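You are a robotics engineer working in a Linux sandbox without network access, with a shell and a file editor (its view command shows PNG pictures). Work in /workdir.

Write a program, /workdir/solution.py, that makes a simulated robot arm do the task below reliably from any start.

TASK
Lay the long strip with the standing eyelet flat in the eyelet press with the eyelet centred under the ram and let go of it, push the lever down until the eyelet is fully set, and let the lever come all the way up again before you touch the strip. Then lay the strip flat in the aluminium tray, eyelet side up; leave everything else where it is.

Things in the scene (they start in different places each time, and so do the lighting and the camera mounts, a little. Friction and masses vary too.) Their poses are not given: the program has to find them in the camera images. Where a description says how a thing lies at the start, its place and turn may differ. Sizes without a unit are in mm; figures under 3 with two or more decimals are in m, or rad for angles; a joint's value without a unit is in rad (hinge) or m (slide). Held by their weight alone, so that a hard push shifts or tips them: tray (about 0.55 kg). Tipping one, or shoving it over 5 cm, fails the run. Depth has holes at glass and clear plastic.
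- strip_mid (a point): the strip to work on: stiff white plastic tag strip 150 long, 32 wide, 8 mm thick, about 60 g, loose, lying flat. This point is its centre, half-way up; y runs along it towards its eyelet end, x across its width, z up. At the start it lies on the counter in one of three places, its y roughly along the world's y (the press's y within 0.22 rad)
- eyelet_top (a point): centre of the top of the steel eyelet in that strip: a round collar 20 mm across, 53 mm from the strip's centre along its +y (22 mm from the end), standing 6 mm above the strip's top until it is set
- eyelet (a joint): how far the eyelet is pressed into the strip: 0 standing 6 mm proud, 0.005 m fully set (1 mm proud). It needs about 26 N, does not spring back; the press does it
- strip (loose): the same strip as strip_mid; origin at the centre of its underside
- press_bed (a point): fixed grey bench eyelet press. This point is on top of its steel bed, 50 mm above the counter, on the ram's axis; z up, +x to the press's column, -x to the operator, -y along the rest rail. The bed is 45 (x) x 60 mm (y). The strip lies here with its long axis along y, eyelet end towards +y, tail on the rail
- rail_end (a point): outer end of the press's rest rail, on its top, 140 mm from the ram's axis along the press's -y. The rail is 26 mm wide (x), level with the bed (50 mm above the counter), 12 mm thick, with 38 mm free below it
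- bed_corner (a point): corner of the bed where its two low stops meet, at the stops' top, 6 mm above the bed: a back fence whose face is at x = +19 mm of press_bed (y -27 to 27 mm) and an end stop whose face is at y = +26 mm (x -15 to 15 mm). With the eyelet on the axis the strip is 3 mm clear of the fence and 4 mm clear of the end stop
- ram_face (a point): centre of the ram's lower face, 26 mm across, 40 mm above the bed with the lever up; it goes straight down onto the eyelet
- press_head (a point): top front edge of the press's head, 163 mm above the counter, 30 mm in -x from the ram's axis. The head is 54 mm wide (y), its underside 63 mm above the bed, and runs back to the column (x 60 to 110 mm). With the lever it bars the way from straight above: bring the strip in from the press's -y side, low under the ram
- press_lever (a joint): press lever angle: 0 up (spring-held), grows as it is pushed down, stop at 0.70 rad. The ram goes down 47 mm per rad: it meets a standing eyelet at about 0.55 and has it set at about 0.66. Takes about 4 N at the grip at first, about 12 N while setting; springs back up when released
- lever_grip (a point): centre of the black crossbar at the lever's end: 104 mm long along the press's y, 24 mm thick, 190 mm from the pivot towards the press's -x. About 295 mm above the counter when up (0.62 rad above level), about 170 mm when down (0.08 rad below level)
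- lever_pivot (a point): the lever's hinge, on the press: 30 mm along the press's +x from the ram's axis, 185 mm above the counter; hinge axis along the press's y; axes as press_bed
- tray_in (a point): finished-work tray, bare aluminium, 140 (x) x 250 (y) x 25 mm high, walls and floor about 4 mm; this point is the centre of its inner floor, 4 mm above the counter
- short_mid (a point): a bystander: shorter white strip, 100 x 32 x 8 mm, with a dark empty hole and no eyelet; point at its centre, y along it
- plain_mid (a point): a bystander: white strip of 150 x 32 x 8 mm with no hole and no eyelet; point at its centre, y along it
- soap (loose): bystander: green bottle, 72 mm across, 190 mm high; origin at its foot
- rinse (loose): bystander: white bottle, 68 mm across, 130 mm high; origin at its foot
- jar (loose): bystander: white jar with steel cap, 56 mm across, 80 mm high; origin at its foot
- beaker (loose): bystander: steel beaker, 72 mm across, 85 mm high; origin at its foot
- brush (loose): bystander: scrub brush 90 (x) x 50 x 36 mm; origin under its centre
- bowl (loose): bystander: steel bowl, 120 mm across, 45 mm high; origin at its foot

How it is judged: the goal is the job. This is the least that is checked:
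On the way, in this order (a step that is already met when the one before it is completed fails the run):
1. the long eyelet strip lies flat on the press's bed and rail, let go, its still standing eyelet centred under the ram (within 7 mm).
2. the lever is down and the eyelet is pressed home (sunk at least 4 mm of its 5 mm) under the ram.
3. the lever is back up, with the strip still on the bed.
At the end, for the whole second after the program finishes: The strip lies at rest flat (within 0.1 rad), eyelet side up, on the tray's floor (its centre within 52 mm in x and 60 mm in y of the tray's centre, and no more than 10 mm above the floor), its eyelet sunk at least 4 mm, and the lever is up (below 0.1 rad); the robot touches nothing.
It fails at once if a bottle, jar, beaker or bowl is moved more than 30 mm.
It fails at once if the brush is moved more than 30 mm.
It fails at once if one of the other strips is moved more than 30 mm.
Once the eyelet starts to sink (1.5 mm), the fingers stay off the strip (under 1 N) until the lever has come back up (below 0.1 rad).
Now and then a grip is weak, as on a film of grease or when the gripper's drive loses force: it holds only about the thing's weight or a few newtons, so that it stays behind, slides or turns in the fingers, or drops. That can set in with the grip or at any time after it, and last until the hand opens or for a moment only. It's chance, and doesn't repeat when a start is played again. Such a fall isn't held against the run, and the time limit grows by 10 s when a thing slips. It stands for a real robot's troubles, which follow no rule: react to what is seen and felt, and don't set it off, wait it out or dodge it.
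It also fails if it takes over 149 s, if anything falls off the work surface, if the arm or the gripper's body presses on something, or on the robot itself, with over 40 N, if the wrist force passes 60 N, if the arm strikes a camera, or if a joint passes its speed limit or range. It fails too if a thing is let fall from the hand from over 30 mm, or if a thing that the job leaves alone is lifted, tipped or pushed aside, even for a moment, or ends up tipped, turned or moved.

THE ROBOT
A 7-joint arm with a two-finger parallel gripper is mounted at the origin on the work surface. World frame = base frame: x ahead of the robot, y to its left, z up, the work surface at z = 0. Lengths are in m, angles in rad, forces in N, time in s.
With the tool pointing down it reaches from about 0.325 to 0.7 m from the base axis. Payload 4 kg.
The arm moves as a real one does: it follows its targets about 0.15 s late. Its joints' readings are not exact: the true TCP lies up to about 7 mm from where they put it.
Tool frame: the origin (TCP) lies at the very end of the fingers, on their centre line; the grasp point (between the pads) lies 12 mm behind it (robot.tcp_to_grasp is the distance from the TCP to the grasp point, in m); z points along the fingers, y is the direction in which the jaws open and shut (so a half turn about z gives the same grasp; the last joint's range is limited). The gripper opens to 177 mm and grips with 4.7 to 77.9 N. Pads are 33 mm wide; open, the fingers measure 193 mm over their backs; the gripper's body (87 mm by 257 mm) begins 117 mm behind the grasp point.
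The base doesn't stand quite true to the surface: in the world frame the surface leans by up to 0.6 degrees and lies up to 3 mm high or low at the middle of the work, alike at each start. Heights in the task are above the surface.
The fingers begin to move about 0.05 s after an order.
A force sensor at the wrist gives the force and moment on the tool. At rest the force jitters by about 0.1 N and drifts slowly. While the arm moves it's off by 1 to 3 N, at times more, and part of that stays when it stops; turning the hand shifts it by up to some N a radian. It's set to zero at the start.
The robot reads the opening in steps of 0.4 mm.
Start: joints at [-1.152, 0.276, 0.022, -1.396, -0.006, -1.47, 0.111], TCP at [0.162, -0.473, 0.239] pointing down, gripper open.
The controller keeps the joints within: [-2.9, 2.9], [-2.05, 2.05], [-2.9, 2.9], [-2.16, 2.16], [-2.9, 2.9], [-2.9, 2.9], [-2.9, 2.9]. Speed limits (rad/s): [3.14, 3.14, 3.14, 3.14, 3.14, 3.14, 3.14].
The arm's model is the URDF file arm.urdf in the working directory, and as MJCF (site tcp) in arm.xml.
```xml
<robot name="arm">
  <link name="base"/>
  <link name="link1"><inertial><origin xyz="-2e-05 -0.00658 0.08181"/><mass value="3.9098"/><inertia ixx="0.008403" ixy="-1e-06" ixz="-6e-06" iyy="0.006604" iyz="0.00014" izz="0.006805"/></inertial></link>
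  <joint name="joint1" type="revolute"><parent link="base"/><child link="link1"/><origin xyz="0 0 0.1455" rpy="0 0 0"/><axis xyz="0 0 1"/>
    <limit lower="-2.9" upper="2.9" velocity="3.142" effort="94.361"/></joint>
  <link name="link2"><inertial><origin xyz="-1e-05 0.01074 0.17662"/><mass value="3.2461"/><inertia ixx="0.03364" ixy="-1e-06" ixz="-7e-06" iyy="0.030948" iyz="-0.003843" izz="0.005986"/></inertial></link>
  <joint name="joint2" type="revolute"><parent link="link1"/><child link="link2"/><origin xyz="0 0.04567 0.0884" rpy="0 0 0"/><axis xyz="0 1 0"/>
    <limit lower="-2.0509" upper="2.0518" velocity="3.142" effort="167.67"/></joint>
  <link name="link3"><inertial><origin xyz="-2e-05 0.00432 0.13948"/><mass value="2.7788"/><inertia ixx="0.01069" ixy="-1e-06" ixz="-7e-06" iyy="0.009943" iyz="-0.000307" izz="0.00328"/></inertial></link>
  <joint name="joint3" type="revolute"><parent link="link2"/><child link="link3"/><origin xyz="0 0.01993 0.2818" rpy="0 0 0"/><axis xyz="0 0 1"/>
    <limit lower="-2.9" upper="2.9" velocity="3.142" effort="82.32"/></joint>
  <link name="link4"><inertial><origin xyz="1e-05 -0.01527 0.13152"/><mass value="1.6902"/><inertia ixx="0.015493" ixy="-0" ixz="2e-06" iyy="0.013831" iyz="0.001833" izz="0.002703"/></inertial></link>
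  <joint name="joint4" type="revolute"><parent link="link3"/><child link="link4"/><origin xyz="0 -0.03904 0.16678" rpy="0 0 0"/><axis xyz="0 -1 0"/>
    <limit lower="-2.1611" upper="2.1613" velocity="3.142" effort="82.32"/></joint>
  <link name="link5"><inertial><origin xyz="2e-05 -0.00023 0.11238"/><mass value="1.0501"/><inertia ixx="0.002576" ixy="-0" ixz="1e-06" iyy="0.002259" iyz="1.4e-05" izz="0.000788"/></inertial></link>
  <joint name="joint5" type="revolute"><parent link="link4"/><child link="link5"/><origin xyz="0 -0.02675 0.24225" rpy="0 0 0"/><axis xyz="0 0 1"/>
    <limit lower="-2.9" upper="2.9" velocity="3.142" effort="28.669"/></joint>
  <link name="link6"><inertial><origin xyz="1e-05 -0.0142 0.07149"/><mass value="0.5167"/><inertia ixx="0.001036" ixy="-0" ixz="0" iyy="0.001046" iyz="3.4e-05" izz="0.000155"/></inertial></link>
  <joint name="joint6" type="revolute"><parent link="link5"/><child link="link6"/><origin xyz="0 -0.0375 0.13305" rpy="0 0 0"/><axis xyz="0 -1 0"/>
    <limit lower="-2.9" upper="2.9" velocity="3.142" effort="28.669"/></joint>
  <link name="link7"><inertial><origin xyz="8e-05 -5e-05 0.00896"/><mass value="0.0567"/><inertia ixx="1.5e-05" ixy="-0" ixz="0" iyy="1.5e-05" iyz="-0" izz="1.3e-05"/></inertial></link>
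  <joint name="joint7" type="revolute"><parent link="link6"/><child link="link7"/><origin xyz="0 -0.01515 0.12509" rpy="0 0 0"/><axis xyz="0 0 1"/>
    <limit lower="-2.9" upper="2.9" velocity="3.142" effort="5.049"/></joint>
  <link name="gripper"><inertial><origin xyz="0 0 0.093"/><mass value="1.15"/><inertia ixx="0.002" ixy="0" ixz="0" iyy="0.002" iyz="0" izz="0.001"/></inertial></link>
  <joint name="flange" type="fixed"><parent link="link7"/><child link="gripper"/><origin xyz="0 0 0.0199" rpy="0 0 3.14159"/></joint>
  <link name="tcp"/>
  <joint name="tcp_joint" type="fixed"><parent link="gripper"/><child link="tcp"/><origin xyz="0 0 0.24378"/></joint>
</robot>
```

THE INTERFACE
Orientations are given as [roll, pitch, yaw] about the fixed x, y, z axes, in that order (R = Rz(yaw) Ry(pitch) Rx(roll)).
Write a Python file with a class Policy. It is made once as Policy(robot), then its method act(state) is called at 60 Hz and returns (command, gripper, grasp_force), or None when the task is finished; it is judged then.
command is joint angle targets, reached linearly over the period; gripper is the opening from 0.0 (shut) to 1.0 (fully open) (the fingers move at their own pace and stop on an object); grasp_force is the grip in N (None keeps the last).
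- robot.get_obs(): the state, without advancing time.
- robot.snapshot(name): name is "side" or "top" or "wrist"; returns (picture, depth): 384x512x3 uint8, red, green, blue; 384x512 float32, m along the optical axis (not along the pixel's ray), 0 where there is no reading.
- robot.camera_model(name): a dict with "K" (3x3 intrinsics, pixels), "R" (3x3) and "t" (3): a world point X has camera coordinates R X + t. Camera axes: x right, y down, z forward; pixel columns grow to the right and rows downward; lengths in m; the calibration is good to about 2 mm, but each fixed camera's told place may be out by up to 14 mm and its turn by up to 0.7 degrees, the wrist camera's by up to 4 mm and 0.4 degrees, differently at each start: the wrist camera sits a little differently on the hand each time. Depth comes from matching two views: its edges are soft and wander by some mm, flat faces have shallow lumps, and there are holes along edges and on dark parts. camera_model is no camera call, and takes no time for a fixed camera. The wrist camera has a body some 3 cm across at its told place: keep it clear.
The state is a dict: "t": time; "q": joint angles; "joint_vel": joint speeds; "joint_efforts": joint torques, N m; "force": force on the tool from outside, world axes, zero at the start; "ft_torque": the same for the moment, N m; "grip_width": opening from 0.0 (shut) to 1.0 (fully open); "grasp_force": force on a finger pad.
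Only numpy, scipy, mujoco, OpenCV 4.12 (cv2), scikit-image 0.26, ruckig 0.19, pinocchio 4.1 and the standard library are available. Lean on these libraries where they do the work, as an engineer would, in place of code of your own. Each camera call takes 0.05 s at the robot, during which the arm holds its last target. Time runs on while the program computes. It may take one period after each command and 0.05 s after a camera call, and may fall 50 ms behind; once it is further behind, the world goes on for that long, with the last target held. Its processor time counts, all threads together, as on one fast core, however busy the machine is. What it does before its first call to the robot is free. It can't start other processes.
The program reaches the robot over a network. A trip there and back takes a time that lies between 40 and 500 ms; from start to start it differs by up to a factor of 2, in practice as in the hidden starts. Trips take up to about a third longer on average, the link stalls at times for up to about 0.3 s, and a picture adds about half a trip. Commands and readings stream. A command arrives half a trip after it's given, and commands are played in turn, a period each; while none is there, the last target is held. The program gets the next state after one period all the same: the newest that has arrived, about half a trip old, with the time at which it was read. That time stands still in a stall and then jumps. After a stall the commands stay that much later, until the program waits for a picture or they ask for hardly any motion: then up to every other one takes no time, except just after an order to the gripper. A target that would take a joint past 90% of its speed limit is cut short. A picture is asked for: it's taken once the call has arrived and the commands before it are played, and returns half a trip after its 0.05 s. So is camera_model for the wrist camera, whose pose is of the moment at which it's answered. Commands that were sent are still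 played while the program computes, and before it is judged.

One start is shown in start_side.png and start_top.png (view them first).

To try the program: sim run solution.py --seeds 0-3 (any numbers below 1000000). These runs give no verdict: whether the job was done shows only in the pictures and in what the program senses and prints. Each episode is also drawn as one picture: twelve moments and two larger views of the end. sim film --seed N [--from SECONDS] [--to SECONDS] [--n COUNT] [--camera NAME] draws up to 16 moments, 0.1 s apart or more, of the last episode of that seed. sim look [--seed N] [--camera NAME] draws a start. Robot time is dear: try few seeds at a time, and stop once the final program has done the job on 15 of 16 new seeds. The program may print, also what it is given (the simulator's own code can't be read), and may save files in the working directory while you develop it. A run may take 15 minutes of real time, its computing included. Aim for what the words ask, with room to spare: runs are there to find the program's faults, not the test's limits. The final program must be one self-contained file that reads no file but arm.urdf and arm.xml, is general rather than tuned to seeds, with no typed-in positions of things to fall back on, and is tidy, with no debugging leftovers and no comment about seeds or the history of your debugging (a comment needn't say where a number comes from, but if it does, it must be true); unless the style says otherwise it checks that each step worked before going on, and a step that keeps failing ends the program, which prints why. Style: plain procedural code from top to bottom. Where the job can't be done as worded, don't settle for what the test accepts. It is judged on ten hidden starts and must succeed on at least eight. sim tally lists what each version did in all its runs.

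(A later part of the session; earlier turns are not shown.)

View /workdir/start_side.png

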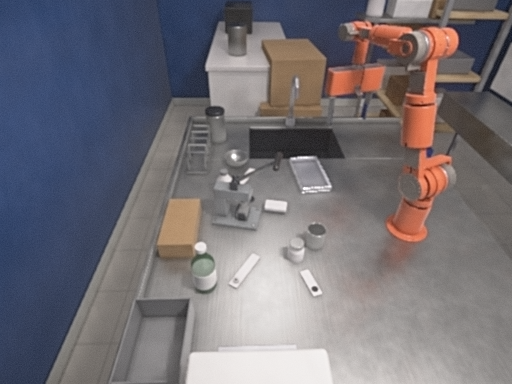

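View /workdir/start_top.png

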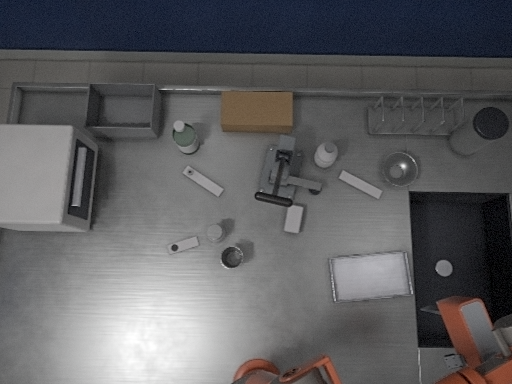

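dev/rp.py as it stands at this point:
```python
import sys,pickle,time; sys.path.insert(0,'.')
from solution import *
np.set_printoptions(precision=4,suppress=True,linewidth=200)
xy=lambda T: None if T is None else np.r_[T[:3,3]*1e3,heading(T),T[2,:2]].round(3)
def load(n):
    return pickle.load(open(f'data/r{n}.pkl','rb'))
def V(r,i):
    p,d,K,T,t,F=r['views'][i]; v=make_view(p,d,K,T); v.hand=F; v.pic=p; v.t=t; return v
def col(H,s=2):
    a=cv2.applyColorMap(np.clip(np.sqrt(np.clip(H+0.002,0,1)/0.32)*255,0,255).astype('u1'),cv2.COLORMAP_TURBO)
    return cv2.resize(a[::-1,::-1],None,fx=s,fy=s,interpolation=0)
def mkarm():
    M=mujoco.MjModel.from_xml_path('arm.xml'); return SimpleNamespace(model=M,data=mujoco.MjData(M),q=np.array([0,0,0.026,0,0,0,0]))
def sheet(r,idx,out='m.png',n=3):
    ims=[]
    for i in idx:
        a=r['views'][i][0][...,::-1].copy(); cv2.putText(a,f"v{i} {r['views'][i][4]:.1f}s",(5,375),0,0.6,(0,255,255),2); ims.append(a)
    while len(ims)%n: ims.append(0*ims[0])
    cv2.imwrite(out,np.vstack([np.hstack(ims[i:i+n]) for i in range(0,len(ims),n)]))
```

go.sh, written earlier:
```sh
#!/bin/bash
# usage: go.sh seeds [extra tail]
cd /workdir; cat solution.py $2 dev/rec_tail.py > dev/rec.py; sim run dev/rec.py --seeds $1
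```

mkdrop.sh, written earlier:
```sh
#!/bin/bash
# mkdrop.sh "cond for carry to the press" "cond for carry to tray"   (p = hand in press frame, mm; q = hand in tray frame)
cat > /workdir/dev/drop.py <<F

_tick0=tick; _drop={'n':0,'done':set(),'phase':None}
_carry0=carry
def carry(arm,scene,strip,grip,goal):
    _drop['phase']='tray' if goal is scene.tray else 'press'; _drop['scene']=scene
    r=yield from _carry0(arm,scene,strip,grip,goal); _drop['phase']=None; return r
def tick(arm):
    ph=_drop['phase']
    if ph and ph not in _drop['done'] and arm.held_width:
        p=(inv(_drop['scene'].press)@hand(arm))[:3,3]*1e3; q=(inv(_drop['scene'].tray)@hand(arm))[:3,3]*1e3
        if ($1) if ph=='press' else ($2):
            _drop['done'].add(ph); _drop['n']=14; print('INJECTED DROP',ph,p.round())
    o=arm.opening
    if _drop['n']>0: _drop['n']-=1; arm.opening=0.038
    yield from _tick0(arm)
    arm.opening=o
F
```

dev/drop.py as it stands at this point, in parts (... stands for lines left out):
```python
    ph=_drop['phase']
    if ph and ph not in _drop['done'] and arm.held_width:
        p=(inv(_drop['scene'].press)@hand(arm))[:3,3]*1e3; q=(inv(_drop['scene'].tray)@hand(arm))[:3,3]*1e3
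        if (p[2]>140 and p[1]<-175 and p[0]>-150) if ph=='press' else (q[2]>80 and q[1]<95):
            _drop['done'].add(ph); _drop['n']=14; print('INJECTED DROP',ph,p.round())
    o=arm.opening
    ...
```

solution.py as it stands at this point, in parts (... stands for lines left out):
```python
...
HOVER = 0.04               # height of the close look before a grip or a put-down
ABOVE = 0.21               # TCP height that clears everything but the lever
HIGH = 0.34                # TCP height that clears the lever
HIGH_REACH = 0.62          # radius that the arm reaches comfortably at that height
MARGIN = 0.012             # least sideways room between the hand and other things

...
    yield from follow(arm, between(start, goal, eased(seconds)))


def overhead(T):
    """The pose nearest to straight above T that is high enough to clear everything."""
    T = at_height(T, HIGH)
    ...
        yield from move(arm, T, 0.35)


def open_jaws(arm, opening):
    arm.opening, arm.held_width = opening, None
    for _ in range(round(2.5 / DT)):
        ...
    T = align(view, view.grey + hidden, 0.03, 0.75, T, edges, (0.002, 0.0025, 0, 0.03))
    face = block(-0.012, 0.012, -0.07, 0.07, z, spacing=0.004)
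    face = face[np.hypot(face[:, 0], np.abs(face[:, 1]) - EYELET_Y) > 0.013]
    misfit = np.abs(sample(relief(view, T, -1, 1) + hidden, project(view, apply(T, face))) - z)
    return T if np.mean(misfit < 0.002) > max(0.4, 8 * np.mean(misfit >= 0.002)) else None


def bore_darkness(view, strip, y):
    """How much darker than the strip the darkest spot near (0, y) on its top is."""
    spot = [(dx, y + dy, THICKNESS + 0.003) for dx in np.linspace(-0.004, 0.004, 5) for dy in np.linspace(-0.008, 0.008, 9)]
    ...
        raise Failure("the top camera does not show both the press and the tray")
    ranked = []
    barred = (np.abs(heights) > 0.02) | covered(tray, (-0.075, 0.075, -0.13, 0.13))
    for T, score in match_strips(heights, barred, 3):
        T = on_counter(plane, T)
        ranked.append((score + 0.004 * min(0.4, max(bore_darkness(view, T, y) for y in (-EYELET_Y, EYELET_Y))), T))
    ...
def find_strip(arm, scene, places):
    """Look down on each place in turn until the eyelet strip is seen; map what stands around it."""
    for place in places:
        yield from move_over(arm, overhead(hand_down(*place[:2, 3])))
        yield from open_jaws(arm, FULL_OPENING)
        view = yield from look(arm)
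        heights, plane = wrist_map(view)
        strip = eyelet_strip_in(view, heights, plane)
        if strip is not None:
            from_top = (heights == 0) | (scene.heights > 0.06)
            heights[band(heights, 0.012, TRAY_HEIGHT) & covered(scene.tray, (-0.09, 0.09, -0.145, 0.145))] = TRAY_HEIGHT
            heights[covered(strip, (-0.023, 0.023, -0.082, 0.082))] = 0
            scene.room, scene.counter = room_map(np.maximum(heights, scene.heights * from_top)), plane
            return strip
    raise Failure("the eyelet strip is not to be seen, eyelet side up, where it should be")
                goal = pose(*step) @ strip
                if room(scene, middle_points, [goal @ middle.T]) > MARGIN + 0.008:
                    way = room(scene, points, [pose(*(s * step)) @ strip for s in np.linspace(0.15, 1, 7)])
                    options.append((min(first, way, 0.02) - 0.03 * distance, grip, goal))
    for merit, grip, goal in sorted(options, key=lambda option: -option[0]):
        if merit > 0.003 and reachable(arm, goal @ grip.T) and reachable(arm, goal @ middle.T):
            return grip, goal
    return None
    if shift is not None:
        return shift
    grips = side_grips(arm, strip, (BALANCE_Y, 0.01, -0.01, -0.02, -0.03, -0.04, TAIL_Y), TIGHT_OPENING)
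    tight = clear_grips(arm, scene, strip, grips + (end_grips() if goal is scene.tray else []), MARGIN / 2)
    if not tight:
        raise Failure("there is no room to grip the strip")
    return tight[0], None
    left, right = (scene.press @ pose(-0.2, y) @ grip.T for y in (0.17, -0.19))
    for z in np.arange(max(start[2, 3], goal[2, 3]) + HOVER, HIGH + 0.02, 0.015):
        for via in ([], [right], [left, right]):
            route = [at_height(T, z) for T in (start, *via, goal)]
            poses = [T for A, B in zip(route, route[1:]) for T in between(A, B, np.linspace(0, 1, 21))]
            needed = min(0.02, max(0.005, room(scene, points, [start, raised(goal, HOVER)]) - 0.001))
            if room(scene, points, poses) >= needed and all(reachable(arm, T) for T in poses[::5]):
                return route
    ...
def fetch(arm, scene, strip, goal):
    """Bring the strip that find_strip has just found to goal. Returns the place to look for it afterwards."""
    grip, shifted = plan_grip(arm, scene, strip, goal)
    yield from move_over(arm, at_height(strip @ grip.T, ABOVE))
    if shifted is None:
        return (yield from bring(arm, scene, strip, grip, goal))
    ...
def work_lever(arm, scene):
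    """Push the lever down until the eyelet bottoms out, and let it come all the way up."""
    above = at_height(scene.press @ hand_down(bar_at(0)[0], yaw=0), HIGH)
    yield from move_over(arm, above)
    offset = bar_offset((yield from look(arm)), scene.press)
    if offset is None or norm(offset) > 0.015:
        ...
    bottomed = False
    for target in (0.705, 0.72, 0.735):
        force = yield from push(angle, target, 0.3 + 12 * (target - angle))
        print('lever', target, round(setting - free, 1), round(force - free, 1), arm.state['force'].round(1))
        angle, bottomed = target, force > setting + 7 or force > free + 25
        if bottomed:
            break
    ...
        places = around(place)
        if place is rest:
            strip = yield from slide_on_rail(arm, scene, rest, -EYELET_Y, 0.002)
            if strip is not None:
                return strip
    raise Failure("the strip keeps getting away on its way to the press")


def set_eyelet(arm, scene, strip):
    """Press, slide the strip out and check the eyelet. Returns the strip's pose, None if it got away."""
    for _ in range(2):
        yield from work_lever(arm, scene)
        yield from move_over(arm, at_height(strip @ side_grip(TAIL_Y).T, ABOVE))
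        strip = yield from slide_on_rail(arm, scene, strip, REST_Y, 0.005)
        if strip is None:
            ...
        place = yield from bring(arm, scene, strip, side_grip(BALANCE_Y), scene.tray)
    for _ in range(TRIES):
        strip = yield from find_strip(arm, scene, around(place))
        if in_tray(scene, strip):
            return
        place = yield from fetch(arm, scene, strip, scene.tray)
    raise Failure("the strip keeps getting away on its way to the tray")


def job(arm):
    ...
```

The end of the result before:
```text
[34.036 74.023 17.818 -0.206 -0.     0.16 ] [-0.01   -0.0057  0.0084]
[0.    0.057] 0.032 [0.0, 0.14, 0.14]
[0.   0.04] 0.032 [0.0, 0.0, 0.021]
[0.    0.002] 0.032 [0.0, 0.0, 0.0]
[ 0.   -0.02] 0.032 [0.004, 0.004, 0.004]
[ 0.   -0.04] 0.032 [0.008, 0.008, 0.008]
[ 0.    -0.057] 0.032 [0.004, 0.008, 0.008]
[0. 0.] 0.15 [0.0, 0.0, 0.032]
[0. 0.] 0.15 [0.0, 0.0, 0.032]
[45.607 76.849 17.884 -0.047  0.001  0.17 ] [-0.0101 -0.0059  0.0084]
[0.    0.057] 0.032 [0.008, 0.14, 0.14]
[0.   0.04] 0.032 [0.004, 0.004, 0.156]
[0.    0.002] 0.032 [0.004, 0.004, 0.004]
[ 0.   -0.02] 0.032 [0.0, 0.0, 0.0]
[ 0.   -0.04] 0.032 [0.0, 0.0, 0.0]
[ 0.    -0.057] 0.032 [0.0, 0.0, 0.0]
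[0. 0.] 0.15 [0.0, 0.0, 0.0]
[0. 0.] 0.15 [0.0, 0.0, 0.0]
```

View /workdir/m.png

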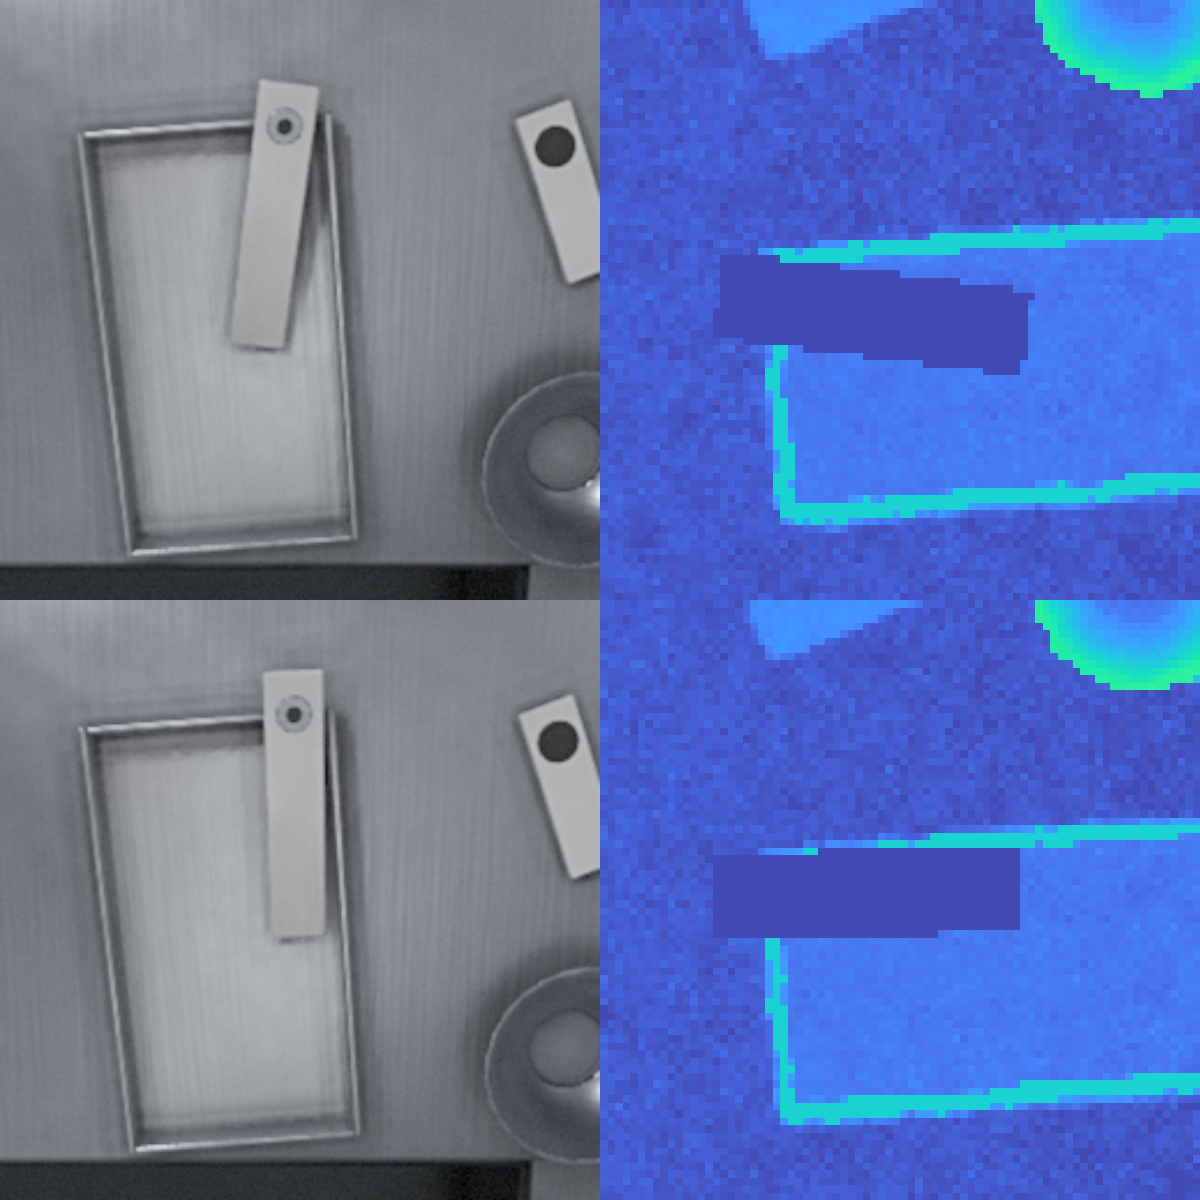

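```bash
cd /workdir; python - <<'E'
s=open('solution.py').read()
def rep(a,b):
    global s
    assert s.count(a)==1,(s.count(a),a)
    s=s.replace(a,b)
rep('''    tight = clear_grips(arm, scene, strip, grips + (end_grips() if goal is scene.tray else []), MARGIN / 2)
''','''    if goal is scene.tray:    # at the rail these grips would bring the hand against the lever
        grips += side_grips(arm, strip, (0.02, 0.04, -TAIL_Y), TIGHT_OPENING) + end_grips()
    for grip in grips:
        grip.T = raised(grip.T, 0.002)
    tight = clear_grips(arm, scene, strip, grips, MARGIN / 2)
''')
open('solution.py','w').write(s)
E
dev/mkdrop.sh "p[2]>140 and p[1]<-160 and p[0]>-190" "q[2]>80 and q[1]<95"; dev/go.sh 10 dev/drop.py
```

```text
seed 10: ran (123.57 s, 2.37 s of it while the program computed)
  peaks (forces smoothed over 0.04 s; joint_speed as a share of its limit): {'wrist_N': 18.71, 'joint_speed': 0.56}
  printed:
    [6.7-12.5] v3 find_strip [504.537 369.068   4.405   0.11   -0.     -0.   ] 
    route 4 0.199 0.04
    INJECTED DROP press [-189. -185.  146.]
    lost hold of the strip
    [16.9-25.7] v4 carry [461.562 -71.733 199.791   1.416  -0.003   0.001] 
    [25.7-30.6] v5 find_strip [ 375.019 -121.672    6.137    0.541   -0.       0.007] 
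    route 2 0.094 0.0
    [35.4-45.6] v7 carry None 
    [45.6-55.9] v9 slide_on_rail [618.963  19.194  54.06   -0.155  -0.     -0.006] [  0.613 -52.689   1.079  -0.001   0.      0.   ]
    lever 0.705 9.8 19.2 [-3.4 -1.4 18.6]
    [55.9-73.8] v11 work_lever None 
    [76.6-87.2] v13 slide_on_rail [608.306 -45.408  54.337  -0.162   0.     -0.002] [  -0.005 -118.163    0.968   -0.008    0.       0.004]
    the eyelet stands 1.0 mm proud
    route 2 0.095 0.0
    INJECTED DROP tray [ -94. -357.   40.]
    lost hold of the strip
    [89.3-96.8] v15 carry [ 445.02  -322.026   96.665    1.623   -0.001    0.001] 
    [96.8-101.6] v16 find_strip [ 456.819 -287.161   21.823   -0.043    0.       0.163] 
    route 2 0.074 0.0
    the strip has turned in the fingers; levelling it on its support
    [105.8-116.2] v18 carry None 
    [116.2-120.9] v19 find_strip [ 418.659 -367.352    9.986    0.074   -0.      -0.004] 
    done: the strip lies in the tray with its eyelet set
    saved 14
seed 10 drawn, picture: /workdir/pics/film_28_10.png
1 run
```

```bash
cd /workdir; python - <<'E'
s=open('solution.py').read()
def rep(a,b,n=1):
    global s
    assert s.count(a)==n,(s.count(a),a)
    s=s.replace(a,b)
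def cut(a,b,new):
    global s
    i=s.index(a); j=s.index(b,i); s=s[:i]+new+s[j:]
cut("HIGH_REACH =","MARGIN =","ARM_LENGTH = 0.80          # shoulder to wrist, the elbow still a little bent\nWRIST_RISE = 0.155         # wrist above shoulder with the TCP at z = 0, pointing down\n")
cut("def overhead","def open_jaws",'''def lifted(T, z):
    """Pose T at height z, drawn in towards the base if it would be out of reach."""
    T = at_height(T, z)
    T[:2, 3] *= min(1.0, np.sqrt(ARM_LENGTH ** 2 - (z + WRIST_RISE) ** 2) / norm(T[:2, 3]))
    return T


def move_over(arm, goal, z):
    """Take the empty hand, its jaws narrowed, over everything to height z above goal."""
    if hand(arm)[2, 3] < ABOVE - 0.01:
        yield from move(arm, lifted(hand(arm), ABOVE))
    arm.opening = SIDE_OPENING
    for T in (lifted(hand(arm), HIGH), lifted(goal, HIGH), lifted(goal, z)):
        yield from move(arm, T, 0.35)


''')
rep("move_over(arm, overhead(hand_down(*place[:2, 3])))","move_over(arm, hand_down(*place[:2, 3]), HIGH)")
rep("move_over(arm, at_height(strip @ grip.T, ABOVE))","move_over(arm, strip @ grip.T, ABOVE)")
rep("move_over(arm, at_height(strip @ side_grip(TAIL_Y).T, ABOVE))","move_over(arm, strip @ side_grip(TAIL_Y).T, ABOVE)")
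rep("move_over(arm, above)","move_over(arm, above, HIGH)")
rep("route = [at_height(T, z) for T in (start, *via, goal)]","route = [lifted(T, z) for T in (start, *via, goal)]")
rep("needed = min(0.02, max(0.005, room(scene, points, [start, raised(goal, HOVER)]) - 0.001))","needed = np.clip(room(scene, points, [route[0], route[-1]]) - 0.001, MARGIN / 2, 0.02)")
rep("options.append((min(first, way, 0.02) - 0.03 * distance, grip, goal))","effort = distance + max(0.0, norm(goal[:2, 3]) - max(0.68, norm(strip[:2, 3]))) * 4\n                    if min(first, way) > MARGIN / 2:\n                        options.append((min(first, way, 0.02) - 0.03 * effort, grip, goal))")
rep('''    for merit, grip, goal in sorted(options, key=lambda option: -option[0]):
        if merit > 0.003 and reachable''','''    for _, grip, goal in sorted(options, key=lambda option: -option[0]):
        if reachable''')
cut("    misfit = np.abs(sample(","def bore_darkness",'''    beyond_ends = [block(-0.008, 0.008, end, end, z)[::2] for end in (-y - 0.005, y + 0.005)]
    face, *beyond_ends = (sample(relief(view, T, -1, 1) + hidden, project(view, apply(T, p))) - z
                          for p in (face, *beyond_ends))
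    flat = np.mean(np.abs(face) < 0.002) > max(0.4, 8 * np.mean(np.abs(face) >= 0.002))
    return T if flat and any(np.all(drop < -0.004) for drop in beyond_ends) else None


''')
rep("block(-0.008, 0.008, end, end, z)[::2]","block(-0.008, 0.008, end, end, z)")
rep("match_strips(heights, barred, 3)","match_strips(heights, barred, 4)")
cut("        print('lever'","        angle, bottomed","")
rep('''        if in_tray(scene, strip):
            return
''','''        if not eyelet_height(arm.view, strip) < 0.003:
            raise Failure("the eyelet is not set")
        if in_tray(scene, strip):
            return
''')
rep('''        if not eyelet_height(arm.view, strip) < 0.003:
            raise Failure("the eyelet is not set")
        if in_tray(scene, strip):
            return
''','''        if in_tray(scene, strip):
            if eyelet_height(arm.view, strip) > 0.003:
                raise Failure("the strip is in the tray, but its eyelet is not set")
            return
''')
rep('''            if strip is not None:
                return strip
    raise Failure("the strip keeps''','''            if strip is not None:
                off_axis = norm(apply(inv(scene.press) @ strip, (0, EYELET_Y, 0))[:2])
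                print(f"the eyelet lies {1000 * off_axis:.1f} mm from the ram's axis")
                return strip
    raise Failure("the strip keeps''')
open('solution.py','w').write(s)
E
cat > dev/t8.py <<'E'
import sys; sys.path.insert(0,'dev')
from rp import *
import solution
# replay every recorded close view of the strip on the rail / in the hand, with right and wrong guesses
for n in range(2,15):
    r=load(n); P=r['scene'].press; out=[]
    for i in range(3,len(r['views'])):
        F=r['views'][i][5]; h=(inv(P)@F)[:3,3]
        if abs(h[0])<0.01 and 0.03<h[2]<0.16:
            v=V(r,i); T=strip_on_rail(v,r['scene']); kind='rail'
            if h[1]>-0.13 and T is None or abs(h[2]-0.044)<0.002 or h[2]>0.06:
                H=fit_strip(v,F@inv(side_grip(BALANCE_Y).T),0.025)
                if H is not None: out.append(f'held{i}'); continue
            if T is None: out.append(f'none{i}'); continue
            y=(inv(P)@T)[1,3]; ok=fit_strip(v,P@pose(y=-0.053 if y>-0.08 else -0.118)) is not None
            bad=[d for d in (0.03,0.05,-0.03) if (lambda B: B is not None and abs((inv(T)@B)[1,3])>0.002)(fit_strip(v,T@pose(y=d)))]
            out.append(f'{i}:{y*1e3:.0f}{"" if ok else "!"}{bad or ""}')
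    print(n,out)
E
python dev/t8.py; cat solution.py
```

```text
2 ['6:-118', '7:-53', '10:-53', '11:-118', '12:-118']
3 ['held7', '8:-118[-0.03]', '9:-52[-0.03]', '12:-53', '13:-118', '14:-118']
4 ['held7', '8:-118', '9:-53', '12:-53[-0.03]', '13:-118', '14:-118']
5 ['held5', '6:-118', '7:-53[-0.03]', '10:-54', '11:-117', '12:-118', '13:-119']
6 ['held5', '6:-117', '7:-54[-0.03]', '10:-54', '11:-118', '12:-118']
7 ['held7', '8:-118', '9:-54', '12:-54[-0.03]', '13:-118', '14:-119']
8 ['held5', '6:-118', '7:-53[-0.03]', '10:-53[-0.03]', '11:-118', '12:-118']
9 ['held7', '8:-117', '9:-53', '12:-54[-0.03]', '13:-118', '14:-119']
10 ['none5']
11 ['held5', '6:-117', '7:-53[-0.03]', '10:-53', '11:-118[-0.03]', '12:-118']
12 []
13 ['held5', '6:-118[-0.03]', '7:-52[-0.03]', '10:-53[-0.03]', '11:-118', '12:-119']
14 ['held7', '8:-118', '9:-53[-0.03]', '12:-53', '13:-118', '14:-119']
"""Set a strip's eyelet in the bench press, then lay the strip in the tray.

The top camera gives the rough layout; the wrist camera measures whatever is touched. The strip
is carried balanced by its middle. The lever keeps the hand from bringing it under the ram like
that, so it is rested on the rail and slid in, and later out, by its tail.

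Poses are 4x4 matrices, units are m, rad, N and s. The frames of the strip (centre of its
underside), press (press_bed) and tray (tray_in) are the task's. A box is (x0, x1, y0, y1).
Steps that take time are generators that yield one robot command per period.
"""
from types import SimpleNamespace

import cv2
import mujoco
import numpy as np
from numpy.linalg import inv, norm
from scipy import ndimage
from scipy.optimize import least_squares
from scipy.spatial.transform import Rotation

DT = 1 / 60
TRIES = 4

# Hand
FULL_OPENING = 0.177
SIDE_OPENING, TIGHT_OPENING = 0.060, 0.044
FIRM, LIGHT = 40.0, 8.0    # grip forces
TIP_GAP = 0.001            # finger tips above what the strip lies on
HOVER = 0.04               # height of the close look before a grip or a put-down
ABOVE = 0.21               # TCP height that clears everything but the lever
HIGH = 0.34                # TCP height that clears the lever
ARM_LENGTH = 0.80          # shoulder to wrist, the elbow still a little bent
WRIST_RISE = 0.155         # wrist above shoulder with the TCP at z = 0, pointing down
MARGIN = 0.012             # least sideways room between the hand and other things

# Strip
LENGTH, WIDTH, THICKNESS = 0.150, 0.032, 0.008
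EYELET_Y = 0.053
BALANCE_Y = 0.002          # grip for carrying: the eyelet makes its end a little heavier
TAIL_Y = -0.057            # grip that keeps the hand clear of the lever with the strip in the press

# Press
BED_HEIGHT = 0.050
REST_Y = -0.118            # strip's centre when it rests on the rail, clear of the head
PIVOT_X, PIVOT_Z = 0.030, 0.135
LEVER_LENGTH, LEVER_RAISE, BAR_RADIUS = 0.190, 0.62, 0.012
BAR_BOX = (-0.137, -0.113, -0.052, 0.052)    # the crossbar seen from above, lever up

# Tray
TRAY_FLOOR, TRAY_HEIGHT = 0.004, 0.025

# Height maps
CELL = 0.004
GRID_ORIGIN = np.array([0.10, -0.66])
GRID_SHAPE = (200, 330)
GRID_XY = GRID_ORIGIN + CELL * np.moveaxis(np.indices(GRID_SHAPE), 0, -1)
LEVEL = 0.005


class Failure(Exception):
    """The job cannot go on; the message says why."""


# ---------------------------------------------------------------- geometry

def pose(x=0.0, y=0.0, z=0.0, yaw=0.0):
    c, s = np.cos(yaw), np.sin(yaw)
    return np.array([[c, -s, 0, x], [s, c, 0, y], [0, 0, 1, z], [0, 0, 0, 1.0]])


def turn(axis, angle):
    T = np.eye(4)
    T[:3, :3] = Rotation.from_euler(axis, angle).as_matrix()
    return T


def apply(T, points):
    return np.asarray(points) @ T[:3, :3].T + T[:3, 3]


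def wrap(angle):
    return (angle + np.pi) % (2 * np.pi) - np.pi


def heading(T):
    return np.arctan2(T[1, 0], T[0, 0])


def bearing(T):
    return np.arctan2(T[1, 3], T[0, 3])


def slope(T):
    return np.arccos(min(1.0, abs(T[2, 2])))


def raised(T, rise):
    return pose(z=rise) @ T


def at_height(T, z):
    return raised(T, z - T[2, 3])


def hand_down(x=0.0, y=0.0, z=0.0, yaw=np.pi / 2):
    """Hand pointing down with its camera towards yaw; by default the jaws open along x."""
    return pose(x, y, z, yaw) @ np.diag([1.0, -1, -1, 1])


def inside(points, box):
    x, y = points[..., 0], points[..., 1]
    return (x > box[0]) & (x < box[1]) & (y > box[2]) & (y < box[3])


def block(x0, x1, y0, y1, z, spacing=0.012):
    """Points that fill a box at height z."""
    xs, ys = (np.linspace(a, b, int((b - a) / spacing) + 2) for a, b in ((x0, x1), (y0, y1)))
    return np.array([(x, y, z) for x in xs for y in ys])


def covered(T, box):
    """Which cells of a height map lie under this box of frame T."""
    return inside((GRID_XY - T[:2, 3]) @ T[:2, :2], box)


def between(A, B, shares):
    """Hand poses on the straight line from A to B, turning the way the last joint can follow."""
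    spin = wrap(heading(B) - bearing(B)) - wrap(heading(A) - bearing(A)) + bearing(B) - bearing(A)
    lean = cv2.Rodrigues((pose(yaw=-spin) @ B)[:3, :3] @ A[:3, :3].T)[0]
    for s in shares:
        T = pose(*(A[:3, 3] + s * (B[:3, 3] - A[:3, 3])), s * spin)
        T[:3, :3] = T[:3, :3] @ cv2.Rodrigues(s * lean)[0] @ A[:3, :3]
        yield T


# ---------------------------------------------------------------- arm

def forward(arm, q):
    arm.data.qpos[:] = q
    mujoco.mj_kinematics(arm.model, arm.data)
    T = np.eye(4)
    T[:3, :3], T[:3, 3] = arm.data.site_xmat[0].reshape(3, 3), arm.data.site_xpos[0]
    return T


def inverse(arm, T, q):
    """Joint angles for hand pose T, found from q with joint 3 held; None if there are none."""
    q, jacobian, free = q.copy(), np.zeros((6, 7)), [0, 1, 3, 4, 5, 6]
    for _ in range(30):
        now = forward(arm, q)
        error = np.concatenate([T[:3, 3] - now[:3, 3], cv2.Rodrigues(T[:3, :3] @ now[:3, :3].T)[0][:, 0]])
        if np.abs(error).max() < 2e-5:
            return q if np.all(np.abs(q) < arm.model.jnt_range[:, 1] - 0.02) else None
        mujoco.mj_comPos(arm.model, arm.data)
        mujoco.mj_jacSite(arm.model, arm.data, jacobian[:3], jacobian[3:], 0)
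        J = jacobian[:, free]
        step = J.T @ np.linalg.solve(J @ J.T + 1e-6 * np.eye(6), error)
        q[free] += step * min(1.0, 0.4 / np.abs(step).max())
    return None


def reachable(arm, T):
    elbow_up = np.array([bearing(T), 0.4, arm.q[2], -1.3, 0.0, -1.4, wrap(bearing(T) - heading(T))])
    q = inverse(arm, T, elbow_up)
    return q is not None and abs(q[6]) < 2.75


def hand(arm):
    """Where the hand has been told to be."""
    return forward(arm, arm.q)


def jaw_gap(arm):
    return arm.state["grip_width"] * FULL_OPENING


def feels_firm(arm):
    return arm.state["grasp_force"] > 0.8 * FIRM


def tick(arm):
    arm.state = yield arm.q.copy(), arm.opening / FULL_OPENING, arm.squeeze
    if arm.held_width and arm.lost_at is None and jaw_gap(arm) < arm.held_width - 0.006:
        arm.lost_at = forward(arm, arm.state["q"])


def wait(arm, seconds):
    for _ in range(round(seconds / DT)):
        yield from tick(arm)


def catch_up(arm, extra=0.0):
    """Wait until the readings show the arm at rest at its target, then a little longer."""
    yield from wait(arm, 0.1)
    for _ in range(round(1.5 / DT)):
        if np.abs(arm.state["q"] - arm.q).max() < 0.003 and np.abs(arm.state["joint_vel"]).max() < 0.02:
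            break
        yield from tick(arm)
    yield from wait(arm, extra)


def eased(seconds):
    s = np.linspace(0, 1, round(seconds / DT) + 1)[1:]
    return s ** 3 * (10 - 15 * s + 6 * s ** 2)


def follow(arm, poses):
    for T in poses:
        q = inverse(arm, T, arm.q)
        if q is None:
            raise Failure(f"the hand cannot reach {T[:3, 3].round(3)}")
        arm.q = q
        yield from tick(arm)


def move(arm, goal, speed=0.25):
    """Straight move, slowed where a joint would otherwise come near its speed limit."""
    start = hand(arm)
    if np.allclose(start, goal, atol=1e-4):
        return
    path = [arm.q]
    for T in between(start, goal, np.linspace(0.1, 1, 10)):
        path.append(inverse(arm, T, path[-1]))
        if path[-1] is None:
            raise Failure(f"the hand cannot reach {T[:3, 3].round(3)}")
    joint_time = 10 * np.abs(np.diff(path, axis=0)).max() / 1.2
    seconds = 0.35 + max(norm(goal[:3, 3] - start[:3, 3]) / speed, joint_time)
    yield from follow(arm, between(start, goal, eased(seconds)))


def lifted(T, z):
    """Pose T at height z, drawn in towards the base if it would be out of reach."""
    T = at_height(T, z)
    T[:2, 3] *= min(1.0, np.sqrt(ARM_LENGTH ** 2 - (z + WRIST_RISE) ** 2) / norm(T[:2, 3]))
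    return T


def move_over(arm, goal, z):
    """Take the empty hand, its jaws narrowed, over everything to height z above goal."""
    if hand(arm)[2, 3] < ABOVE - 0.01:
        yield from move(arm, lifted(hand(arm), ABOVE))
    arm.opening = SIDE_OPENING
    for T in (lifted(hand(arm), HIGH), lifted(goal, HIGH), lifted(goal, z)):
        yield from move(arm, T, 0.35)


def open_jaws(arm, opening):
    arm.opening, arm.held_width = opening, None
    for _ in range(round(2.5 / DT)):
        yield from tick(arm)
        if abs(jaw_gap(arm) - opening) < 0.004:
            return
    raise Failure("the jaws do not move to their opening")


def close_jaws(arm, width):
    """Close on something of this width; tell whether it is firmly between the jaws."""
    arm.opening, arm.squeeze, arm.lost_at = 0.0, FIRM, None
    for _ in range(round(2.5 / DT)):
        yield from tick(arm)
        if jaw_gap(arm) < width + 0.003:
            break
    yield from wait(arm, 0.35)
    arm.held_width = width
    return abs(jaw_gap(arm) - width) < 0.003 and feels_firm(arm)


# ---------------------------------------------------------------- cameras

def camera_pose(model):
    T = np.eye(4)
    T[:3, :3], T[:3, 3] = model["R"].T, -model["R"].T @ model["t"]
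    return T


def make_view(picture, depth, K, T):
    """A camera's picture (log brightness), a point for every pixel, and those of them it really saw."""
    nearest = ndimage.distance_transform_edt(depth == 0, return_distances=False, return_indices=True)
    smooth = cv2.medianBlur(depth[tuple(nearest)], 5)
    good = np.abs(depth - smooth) < 0.012
    v, u = np.indices(depth.shape)
    rays = np.stack([(u - K[0, 2]) / K[0, 0], (v - K[1, 2]) / K[1, 1], np.ones(depth.shape)], axis=-1)
    cloud = apply(T, rays * np.where(good, depth, smooth)[..., None])
    return SimpleNamespace(grey=np.log(picture.mean(axis=2) + 10), cloud=cloud, good=good, points=cloud[good], K=K, T=T)


def look(arm):
    """Wrist view, taken once the arm is at rest."""
    for _ in range(3):
        yield from wait(arm, 0.45)
        picture, depth = arm.robot.snapshot("wrist")
        arm.state = arm.robot.get_obs()
        if np.abs(arm.state["q"] - arm.q).max() < 0.002:
            break
    T = forward(arm, arm.state["q"])
    arm.view = make_view(picture, depth, arm.K, T @ arm.camera)
    arm.view.hand = T
    return arm.view


def project(view, points):
    p = apply(inv(view.T), points) @ view.K.T
    return p[..., :2] / p[..., 2:]


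def sample(image, pixels):
    return ndimage.map_coordinates(image, np.moveaxis(pixels[..., ::-1], -1, 0), order=1, cval=np.nan)


def relief(view, T, low, high):
    """Each pixel's z in frame T, cut off so that only steps between low and high show."""
    return np.clip((view.cloud - T[:3, 3]) @ T[:3, 2], low, high)


def align(view, image, contrast, blur, T, edges, spans):
    """Shift pose T by up to spans (x, y, z, yaw) so that its edges lie on steps in the image.

    Steps count once they pass contrast per pixel; blur is their softness in pixels.
    """
    moves = np.diag(spans)[np.nonzero(spans)]
    pieces = np.concatenate([np.linspace(a, b, 8 * max(1, round(norm(b - a) / 0.014))).reshape(-1, 8, 3)
                             for a, b in np.array(edges)])
    pixels = project(view, apply(T, pieces))
    along = pixels[:, -1] - pixels[:, 0]
    across = along[:, ::-1] * (1, -1) / norm(along, axis=1, keepdims=True)
    shifts = np.array([((project(view, apply(T @ pose(*m), pieces)) - pixels).mean(axis=1) * across).sum(axis=1)
                       for m in moves])
    reach = np.ceil(np.abs(shifts).sum(axis=0).max()) + 6
    offsets = np.arange(-reach, reach, 0.25)
    profiles = sample(image, pixels[:, :, None] + offsets[:, None] * across[:, None, None]).mean(axis=1)
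    steps = 4 * np.abs(ndimage.gaussian_filter1d(profiles, 4 * blur, order=1, axis=1, truncate=2.5))
    strengths = np.nan_to_num(np.log1p(steps / contrast))
    best = np.zeros(len(moves))
    for scale in (1.0, 0.15):
        grid = best + scale * (np.indices([17] * len(moves)).reshape(len(moves), -1).T / 8 - 1)
        score = sum(np.interp(at, offsets, strength) for at, strength in zip((grid @ shifts).T, strengths))
        best = grid[score.argmax()]
    return T @ pose(*(best @ moves))


def calibrate_wrist_camera(arm):
    """Correct the camera's told place on the hand by where it sees the open jaws' pads."""
    model = arm.robot.camera_model("wrist")
    picture, depth = arm.robot.snapshot("wrist")
    told = inv(forward(arm, arm.robot.get_obs()["q"])) @ camera_pose(model)
    view = make_view(picture, depth, model["K"], told)
    edges = []
    for y in (-0.089, 0.089):
        edges += [((-0.012, y, -0.003), (0.012, y, -0.003)), ((-0.015, y, -0.005), (-0.015, y, -0.045))]
    seen = align(view, view.grey, 0.1, 0.75, np.eye(4), edges, (0.007, 0.007, 0.007, 0))
    arm.K, arm.camera = model["K"], inv(seen) @ told


def fit_plane(points, tolerances):
    """Coefficients of z = a x + b y + c, leaving out points beyond each tolerance in turn."""
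    A = np.c_[points[:, :2], np.ones(len(points))]
    plane = np.array([0, 0, np.median(points[:, 2])])
    for tolerance in tolerances:
        keep = np.abs(A @ plane - points[:, 2]) < tolerance
        plane = np.linalg.lstsq(A[keep], points[keep, 2], rcond=None)[0]
    return plane


def above_counter(plane, points):
    return points[..., 2] - points[..., :2] @ plane[:2] - plane[2]


def on_counter(plane, T, height=0.0):
    return raised(T, height - above_counter(plane, T[:3, 3]))


def height_map(points):
    """Highest point above the counter in each cell (0 where unseen), and the counter's plane."""
    cells = np.round((points[:, :2] - GRID_ORIGIN) / CELL).astype(int)
    on_grid = np.all((cells >= 0) & (cells < GRID_SHAPE), axis=1)
    points, cells = points[on_grid], cells[on_grid]
    plane = fit_plane(points[np.abs(points[:, 2]) < 0.03][::11], (0.01, 0.006, 0.004, 0.003))
    heights = np.full(GRID_SHAPE, -np.inf)
    np.maximum.at(heights, tuple(cells.T), above_counter(plane, points))
    seen = np.isfinite(heights)
    heights[~seen] = 0
    around = cv2.blur(heights, (3, 3)) / np.maximum(cv2.blur(seen.astype(float), (3, 3)), 0.1)
    return np.where(seen, heights, around).astype(np.float32), plane


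def wrist_map(view):
    """Height map of a wrist view, without the hand and the smeared depth around it."""
< truncated lines 401-672 >
...grip, and a place to slide the strip to with it, where its middle can be gripped."""
    grips = side_grips(arm, strip, (-0.02, 0.02, -0.04, 0.04, TAIL_Y, -TAIL_Y), SIDE_OPENING) + end_grips()
    outline, middle = block(-WIDTH / 2, WIDTH / 2, -LENGTH / 2, LENGTH / 2, 0), side_grips(arm, strip, [0], SIDE_OPENING)[0]
    middle_points = hand_points(middle.opening)
    options = []
    for grip in clear_grips(arm, scene, strip, grips, MARGIN / 2):
        points = hand_points(grip.opening)
        first = room(scene, points, [strip @ grip.T])
        points = np.concatenate([apply(grip.T, points), outline])
        for distance in (0.02, 0.04, 0.06, 0.09, 0.12):
            for angle in np.arange(0, 2 * np.pi, np.pi / 8):
                step = distance * np.array([np.cos(angle), np.sin(angle)])
                goal = pose(*step) @ strip
                if room(scene, middle_points, [goal @ middle.T]) > MARGIN + 0.008:
                    way = room(scene, points, [pose(*(s * step)) @ strip for s in np.linspace(0.15, 1, 7)])
                    effort = distance + max(0.0, norm(goal[:2, 3]) - max(0.68, norm(strip[:2, 3]))) * 4
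                    if min(first, way) > MARGIN / 2:
                        options.append((min(first, way, 0.02) - 0.03 * effort, grip, goal))
    for _, grip, goal in sorted(options, key=lambda option: -option[0]):
        if reachable(arm, goal @ grip.T) and reachable(arm, goal @ middle.T):
            return grip, goal
    return None


def plan_grip(arm, scene, strip, goal):
    """How to grip the strip, and where to slide it first (else None) if there is no room at its middle."""
    balanced = clear_grips(arm, scene, strip, side_grips(arm, strip, (BALANCE_Y, -0.006, 0.01), SIDE_OPENING), MARGIN)
    if balanced:
        return balanced[0], None
    shift = plan_shift(arm, scene, strip) if slope(strip) < 0.04 else None
    if shift is not None:
        return shift
    grips = side_grips(arm, strip, (BALANCE_Y, 0.01, -0.01, -0.02, -0.03, -0.04, TAIL_Y), TIGHT_OPENING)
    if goal is scene.tray:    # at the rail these grips would bring the hand against the lever
        grips += side_grips(arm, strip, (0.02, 0.04, -TAIL_Y), TIGHT_OPENING) + end_grips()
    for grip in grips:
        grip.T = raised(grip.T, 0.002)
    tight = clear_grips(arm, scene, strip, grips, MARGIN / 2)
    if not tight:
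        raise Failure("there is no room to grip the strip")
    return tight[0], None


def plan_route(arm, scene, grip, start, goal):
    """The lowest level route for the loaded hand: straight, or round the front of the lever."""
    outline = apply(inv(grip.T), block(-WIDTH / 2, WIDTH / 2, -LENGTH / 2, LENGTH / 2, -0.015))
    points = np.concatenate([hand_points(grip.width), outline])
    left, right = (scene.press @ pose(-0.2, y) @ grip.T for y in (0.17, -0.19))
    for z in np.arange(max(start[2, 3], goal[2, 3]) + HOVER, HIGH + 0.02, 0.015):
        for via in ([], [right], [left, right]):
            route = [lifted(T, z) for T in (start, *via, goal)]
            poses = [T for A, B in zip(route, route[1:]) for T in between(A, B, np.linspace(0, 1, 21))]
            needed = np.clip(room(scene, points, [route[0], route[-1]]) - 0.001, MARGIN / 2, 0.02)
            if room(scene, points, poses) >= needed and all(reachable(arm, T) for T in poses[::5]):
                return route
    raise Failure("there is no clear way to carry the strip")


# ---------------------------------------------------------------- handling the strip

def hover(arm, strip, grip):
    """Go to just above a grip on the strip and measure the strip from there."""
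    arm.opening = grip.opening
    yield from move(arm, raised(strip @ grip.T, HOVER), 0.15)
    view = yield from look(arm)
    return fit_strip(view, strip), view


def take(arm, strip, grip):
    """From just above, go down and grip, once more if it feels wrong; tell whether the strip is held."""
    yield from move(arm, raised(strip @ grip.T, 0.015), 0.1)
    yield from move(arm, strip @ grip.T, 0.04)
    yield from wait(arm, 0.15)
    for _ in range(2):
        if (yield from close_jaws(arm, grip.width)):
            return True
        print(f"poor grip: {1000 * jaw_gap(arm):.0f} mm, {arm.state['grasp_force']:.0f} N")
        yield from open_jaws(arm, grip.opening)
    return False


def let_go(arm, grip):
    yield from wait(arm, 0.2)
    yield from open_jaws(arm, grip.opening)
    yield from move(arm, raised(hand(arm), HOVER), 0.15)


def slide(arm, strip, grip, goal):
    """Move the strip a short way, barely off its support. Returns where it should now be."""
    if (yield from take(arm, strip, grip)):
        yield from move(arm, raised(hand(arm), 0.003))
        yield from move(arm, raised(goal @ grip.T, 0.003), 0.06)
        yield from move(arm, goal @ grip.T)
        yield from catch_up(arm)
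        strip = goal if arm.lost_at is None else at_height(arm.lost_at @ inv(grip.T), strip[2, 3])
    yield from let_go(arm, grip)
    return strip


def put_down(arm, view, grip, goal):
    """Lower the held strip onto goal, allowing for how view shows it to sit in the fingers."""
    expected = view.hand @ inv(grip.T)
    held = fit_strip(view, expected, window=0.025)
    straight = held is not None and slope(inv(expected) @ held) < 0.04
    _, along, up = (inv(expected) @ held)[:3, 3] if held is not None else (0, 0, 0)
    target = goal @ pose(0, -along, 0.0005 - up * straight) @ grip.T
    yield from move(arm, raised(target, 0.02), 0.2 if straight else 0.08)
    if not straight:
        print("the strip has turned in the fingers; levelling it on its support")
        arm.squeeze = LIGHT
    yield from move(arm, target, 0.035 if straight else 0.015)


def carry(arm, scene, strip, grip, goal):
    """Pick the strip up and lay it at goal. Returns None, or else the place where it got away."""
    route = plan_route(arm, scene, grip, strip @ grip.T, goal @ grip.T)
    if not (yield from take(arm, strip, grip)):
        return strip
    yield from move(arm, raised(hand(arm), 0.02), 0.06)
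    yield from catch_up(arm)
    if arm.lost_at is None and not feels_firm(arm):
        print("the grip has weakened; setting the strip back")
        yield from move(arm, strip @ grip.T, 0.04)
        yield from let_go(arm, grip)
        return strip
    for T in route:
        if arm.lost_at is None:
            yield from move(arm, T)
    if arm.lost_at is None:
        view = yield from look(arm)
        yield from tick(arm)
    if arm.lost_at is not None:
        print("lost hold of the strip")
        arm.held_width = None
        return strip if norm((arm.lost_at - strip)[:3, 3]) < 0.025 else arm.lost_at
    if goal is scene.tray:
        floor = apply(inv(goal), view.points)
        goal = raised(goal, np.median(floor[inside(floor, (-0.05, 0.05, -0.08, 0.08)) & (np.abs(floor[:, 2]) < 0.012), 2]))
    yield from put_down(arm, view, grip, goal)
    yield from let_go(arm, grip)
    return None


def bring(arm, scene, strip, grip, goal):
    """Carry the strip from under the hand to goal, gripping again if it stays behind.

    Returns the place to look for it afterwards.
    """
    for _ in range(TRIES):
        seen, _ = yield from hover(arm, strip, grip)
        if seen is None:
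            break
        strip = yield from carry(arm, scene, seen, grip, goal)
        if strip is not seen:
            break
    return goal if strip is None else strip


def fetch(arm, scene, strip, goal):
    """Bring the strip that find_strip has just found to goal. Returns the place to look for it afterwards."""
    grip, shifted = plan_grip(arm, scene, strip, goal)
    yield from move_over(arm, strip @ grip.T, ABOVE)
    if shifted is None:
        return (yield from bring(arm, scene, strip, grip, goal))
    seen, _ = yield from hover(arm, strip, grip)
    if seen is None:
        return strip
    return (yield from slide(arm, seen, grip, at_height(shifted, seen[2, 3])))


def slide_on_rail(arm, scene, strip, y, tolerance):
    """Slide the strip by its tail until it lies flat and straight with its centre at the press's y.

    Returns its measured pose, or None if it is not on the rail.
    """
    grip, goal = side_grip(TAIL_Y), scene.press @ pose(y=y)
    for _ in range(TRIES + 1):
        seen, view = yield from hover(arm, strip, grip)
        strip = strip_on_rail(view, scene) if seen is None else seen
        if strip is None:
            return None
        miss = apply(inv(goal) @ strip, (0, EYELET_Y, 0)) - (0, EYELET_Y, 0)
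        if norm(miss[:2]) < tolerance and abs(miss[2]) < 0.003 and abs(heading(inv(goal) @ strip)) < 0.05:
            return strip
        strip = yield from slide(arm, strip, grip, goal)
    raise Failure("the strip cannot be brought into place on the rail")


# ---------------------------------------------------------------- the lever

def bar_at(angle):
    """Centre of the lever's crossbar in the press's frame."""
    return np.array([PIVOT_X - LEVER_LENGTH * np.cos(LEVER_RAISE - angle), 0,
                     PIVOT_Z + LEVER_LENGTH * np.sin(LEVER_RAISE - angle)])


def bar_offset(view, press):
    """How far the crossbar is seen from its place with the lever up; None if it is not there."""
    points = apply(inv(press), view.points) - bar_at(0)
    points = points[(np.abs(points[:, 0]) < 0.025) & (np.abs(points[:, 2]) < 0.025)
                    & (np.abs(np.abs(points[:, 1]) - 0.027) < 0.009)][:, [0, 2]]
    if len(points) < 100:
        return None
    fit = least_squares(lambda c: norm(points - c, axis=1) - BAR_RADIUS, np.median(points, axis=0) - (0, 0.01),
                        loss="cauchy", f_scale=0.001)
    return np.array([fit.x[0], 0, fit.x[1]])


def work_lever(arm, scene):
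    """Push the lever down until the eyelet bottoms out, and let it come all the way up."""
    above = at_height(scene.press @ hand_down(bar_at(0)[0], yaw=0), HIGH)
    yield from move_over(arm, above, HIGH)
    offset = bar_offset((yield from look(arm)), scene.press)
    if offset is None or norm(offset) > 0.015:
        raise Failure("the lever's crossbar is not where the press has it")

    def on_bar(angle):
        rolled = BAR_RADIUS * (0.35 - angle)    # the bar rolls under the finger tips
        return scene.press @ hand_down(*(bar_at(angle) + offset + (rolled, 0, BAR_RADIUS)), yaw=0)

    def push(start, end, seconds):
        yield from follow(arm, (on_bar(start + s * (end - start)) for s in eased(seconds)))
        yield from catch_up(arm, 0.3)
        return arm.state["force"][2]

    arm.opening, arm.squeeze = 0.02, FIRM
    yield from move(arm, on_bar(-0.04), 0.1)
    free = arm.state["force"][2]
    angle = 0.62
    setting = yield from push(-0.04, angle, 3.0)
    bottomed = False
    for target in (0.705, 0.72, 0.735):
        force = yield from push(angle, target, 0.3 + 12 * (target - angle))
        angle, bottomed = target, force > setting + 7 or force > free + 25
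        if bottomed:
            break
    yield from follow(arm, (on_bar(angle - s * (angle + 0.04)) for s in eased(2.5)))
    arm.opening = SIDE_OPENING
    yield from move(arm, above, 0.1)
    after = bar_offset((yield from look(arm)), scene.press)
    if after is None or norm(after - offset) > 0.005:
        raise Failure("the lever has not come back up")
    if not bottomed:
        raise Failure("the lever went down without the eyelet bottoming out")


# ---------------------------------------------------------------- the job

def load_press(arm, scene):
    """Bring the strip from the counter to lie under the ram, let go. Returns its pose."""
    rest, places = scene.press @ pose(y=REST_Y), scene.places
    for _ in range(TRIES + 1):
        strip = yield from find_strip(arm, scene, places)
        place = yield from fetch(arm, scene, strip, rest)
        places = around(place)
        if place is rest:
            strip = yield from slide_on_rail(arm, scene, rest, -EYELET_Y, 0.002)
            if strip is not None:
                off_axis = norm(apply(inv(scene.press) @ strip, (0, EYELET_Y, 0))[:2])
                print(f"the eyelet lies {1000 * off_axis:.1f} mm from the ram's axis")
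                return strip
    raise Failure("the strip keeps getting away on its way to the press")


def set_eyelet(arm, scene, strip):
    """Press, slide the strip out and check the eyelet. Returns the strip's pose, None if it got away."""
    for _ in range(2):
        yield from work_lever(arm, scene)
        yield from move_over(arm, strip @ side_grip(TAIL_Y).T, ABOVE)
        strip = yield from slide_on_rail(arm, scene, strip, REST_Y, 0.005)
        if strip is None:
            return None
        proud = eyelet_height(arm.view, strip)
        print(f"the eyelet stands {1000 * proud:.1f} mm proud")
        if proud < 0.002:
            return strip
        strip = yield from slide_on_rail(arm, scene, strip, -EYELET_Y, 0.002)
        if strip is None:
            break
    raise Failure("the eyelet does not set")


def in_tray(scene, strip):
    x, y = (inv(scene.tray) @ strip)[:2, 3]
    return abs(x) < 0.05 and abs(y) < 0.05 and above_counter(scene.counter, strip[:3, 3]) < 0.009 and slope(strip) < 0.04


def fill_tray(arm, scene, strip):
    """Lay the strip in the tray, and see that it lies flat there with its eyelet up."""
    place = scene.press @ pose(y=REST_Y)
    if strip is not None:
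        place = yield from bring(arm, scene, strip, side_grip(BALANCE_Y), scene.tray)
    for _ in range(TRIES):
        strip = yield from find_strip(arm, scene, around(place))
        if in_tray(scene, strip):
            if eyelet_height(arm.view, strip) > 0.003:
                raise Failure("the strip is in the tray, but its eyelet is not set")
            return
        place = yield from fetch(arm, scene, strip, scene.tray)
    raise Failure("the strip keeps getting away on its way to the tray")


def job(arm):
    calibrate_wrist_camera(arm)
    scene = survey(arm)
    yield from measure_press(arm, scene)
    strip = yield from load_press(arm, scene)
    strip = yield from set_eyelet(arm, scene, strip)
    yield from fill_tray(arm, scene, strip)
    print("done: the strip lies in the tray with its eyelet set")


class Policy:
    def __init__(self, robot):
        model = mujoco.MjModel.from_xml_path("arm.xml")
        state = robot.get_obs()
        self.arm = SimpleNamespace(robot=robot, model=model, data=mujoco.MjData(model), state=state,
                                   q=np.array(state["q"]), opening=FULL_OPENING, squeeze=FIRM,
                                   held_width=None, lost_at=None)
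        self.steps = job(self.arm)
        self.started = False

    def act(self, state):
        try:
            command = self.steps.send(state if self.started else None)
        except StopIteration:
            return None
        except Failure as failure:
            print(f"stopped: {failure}")
            return None
        self.started = True
        return command
```

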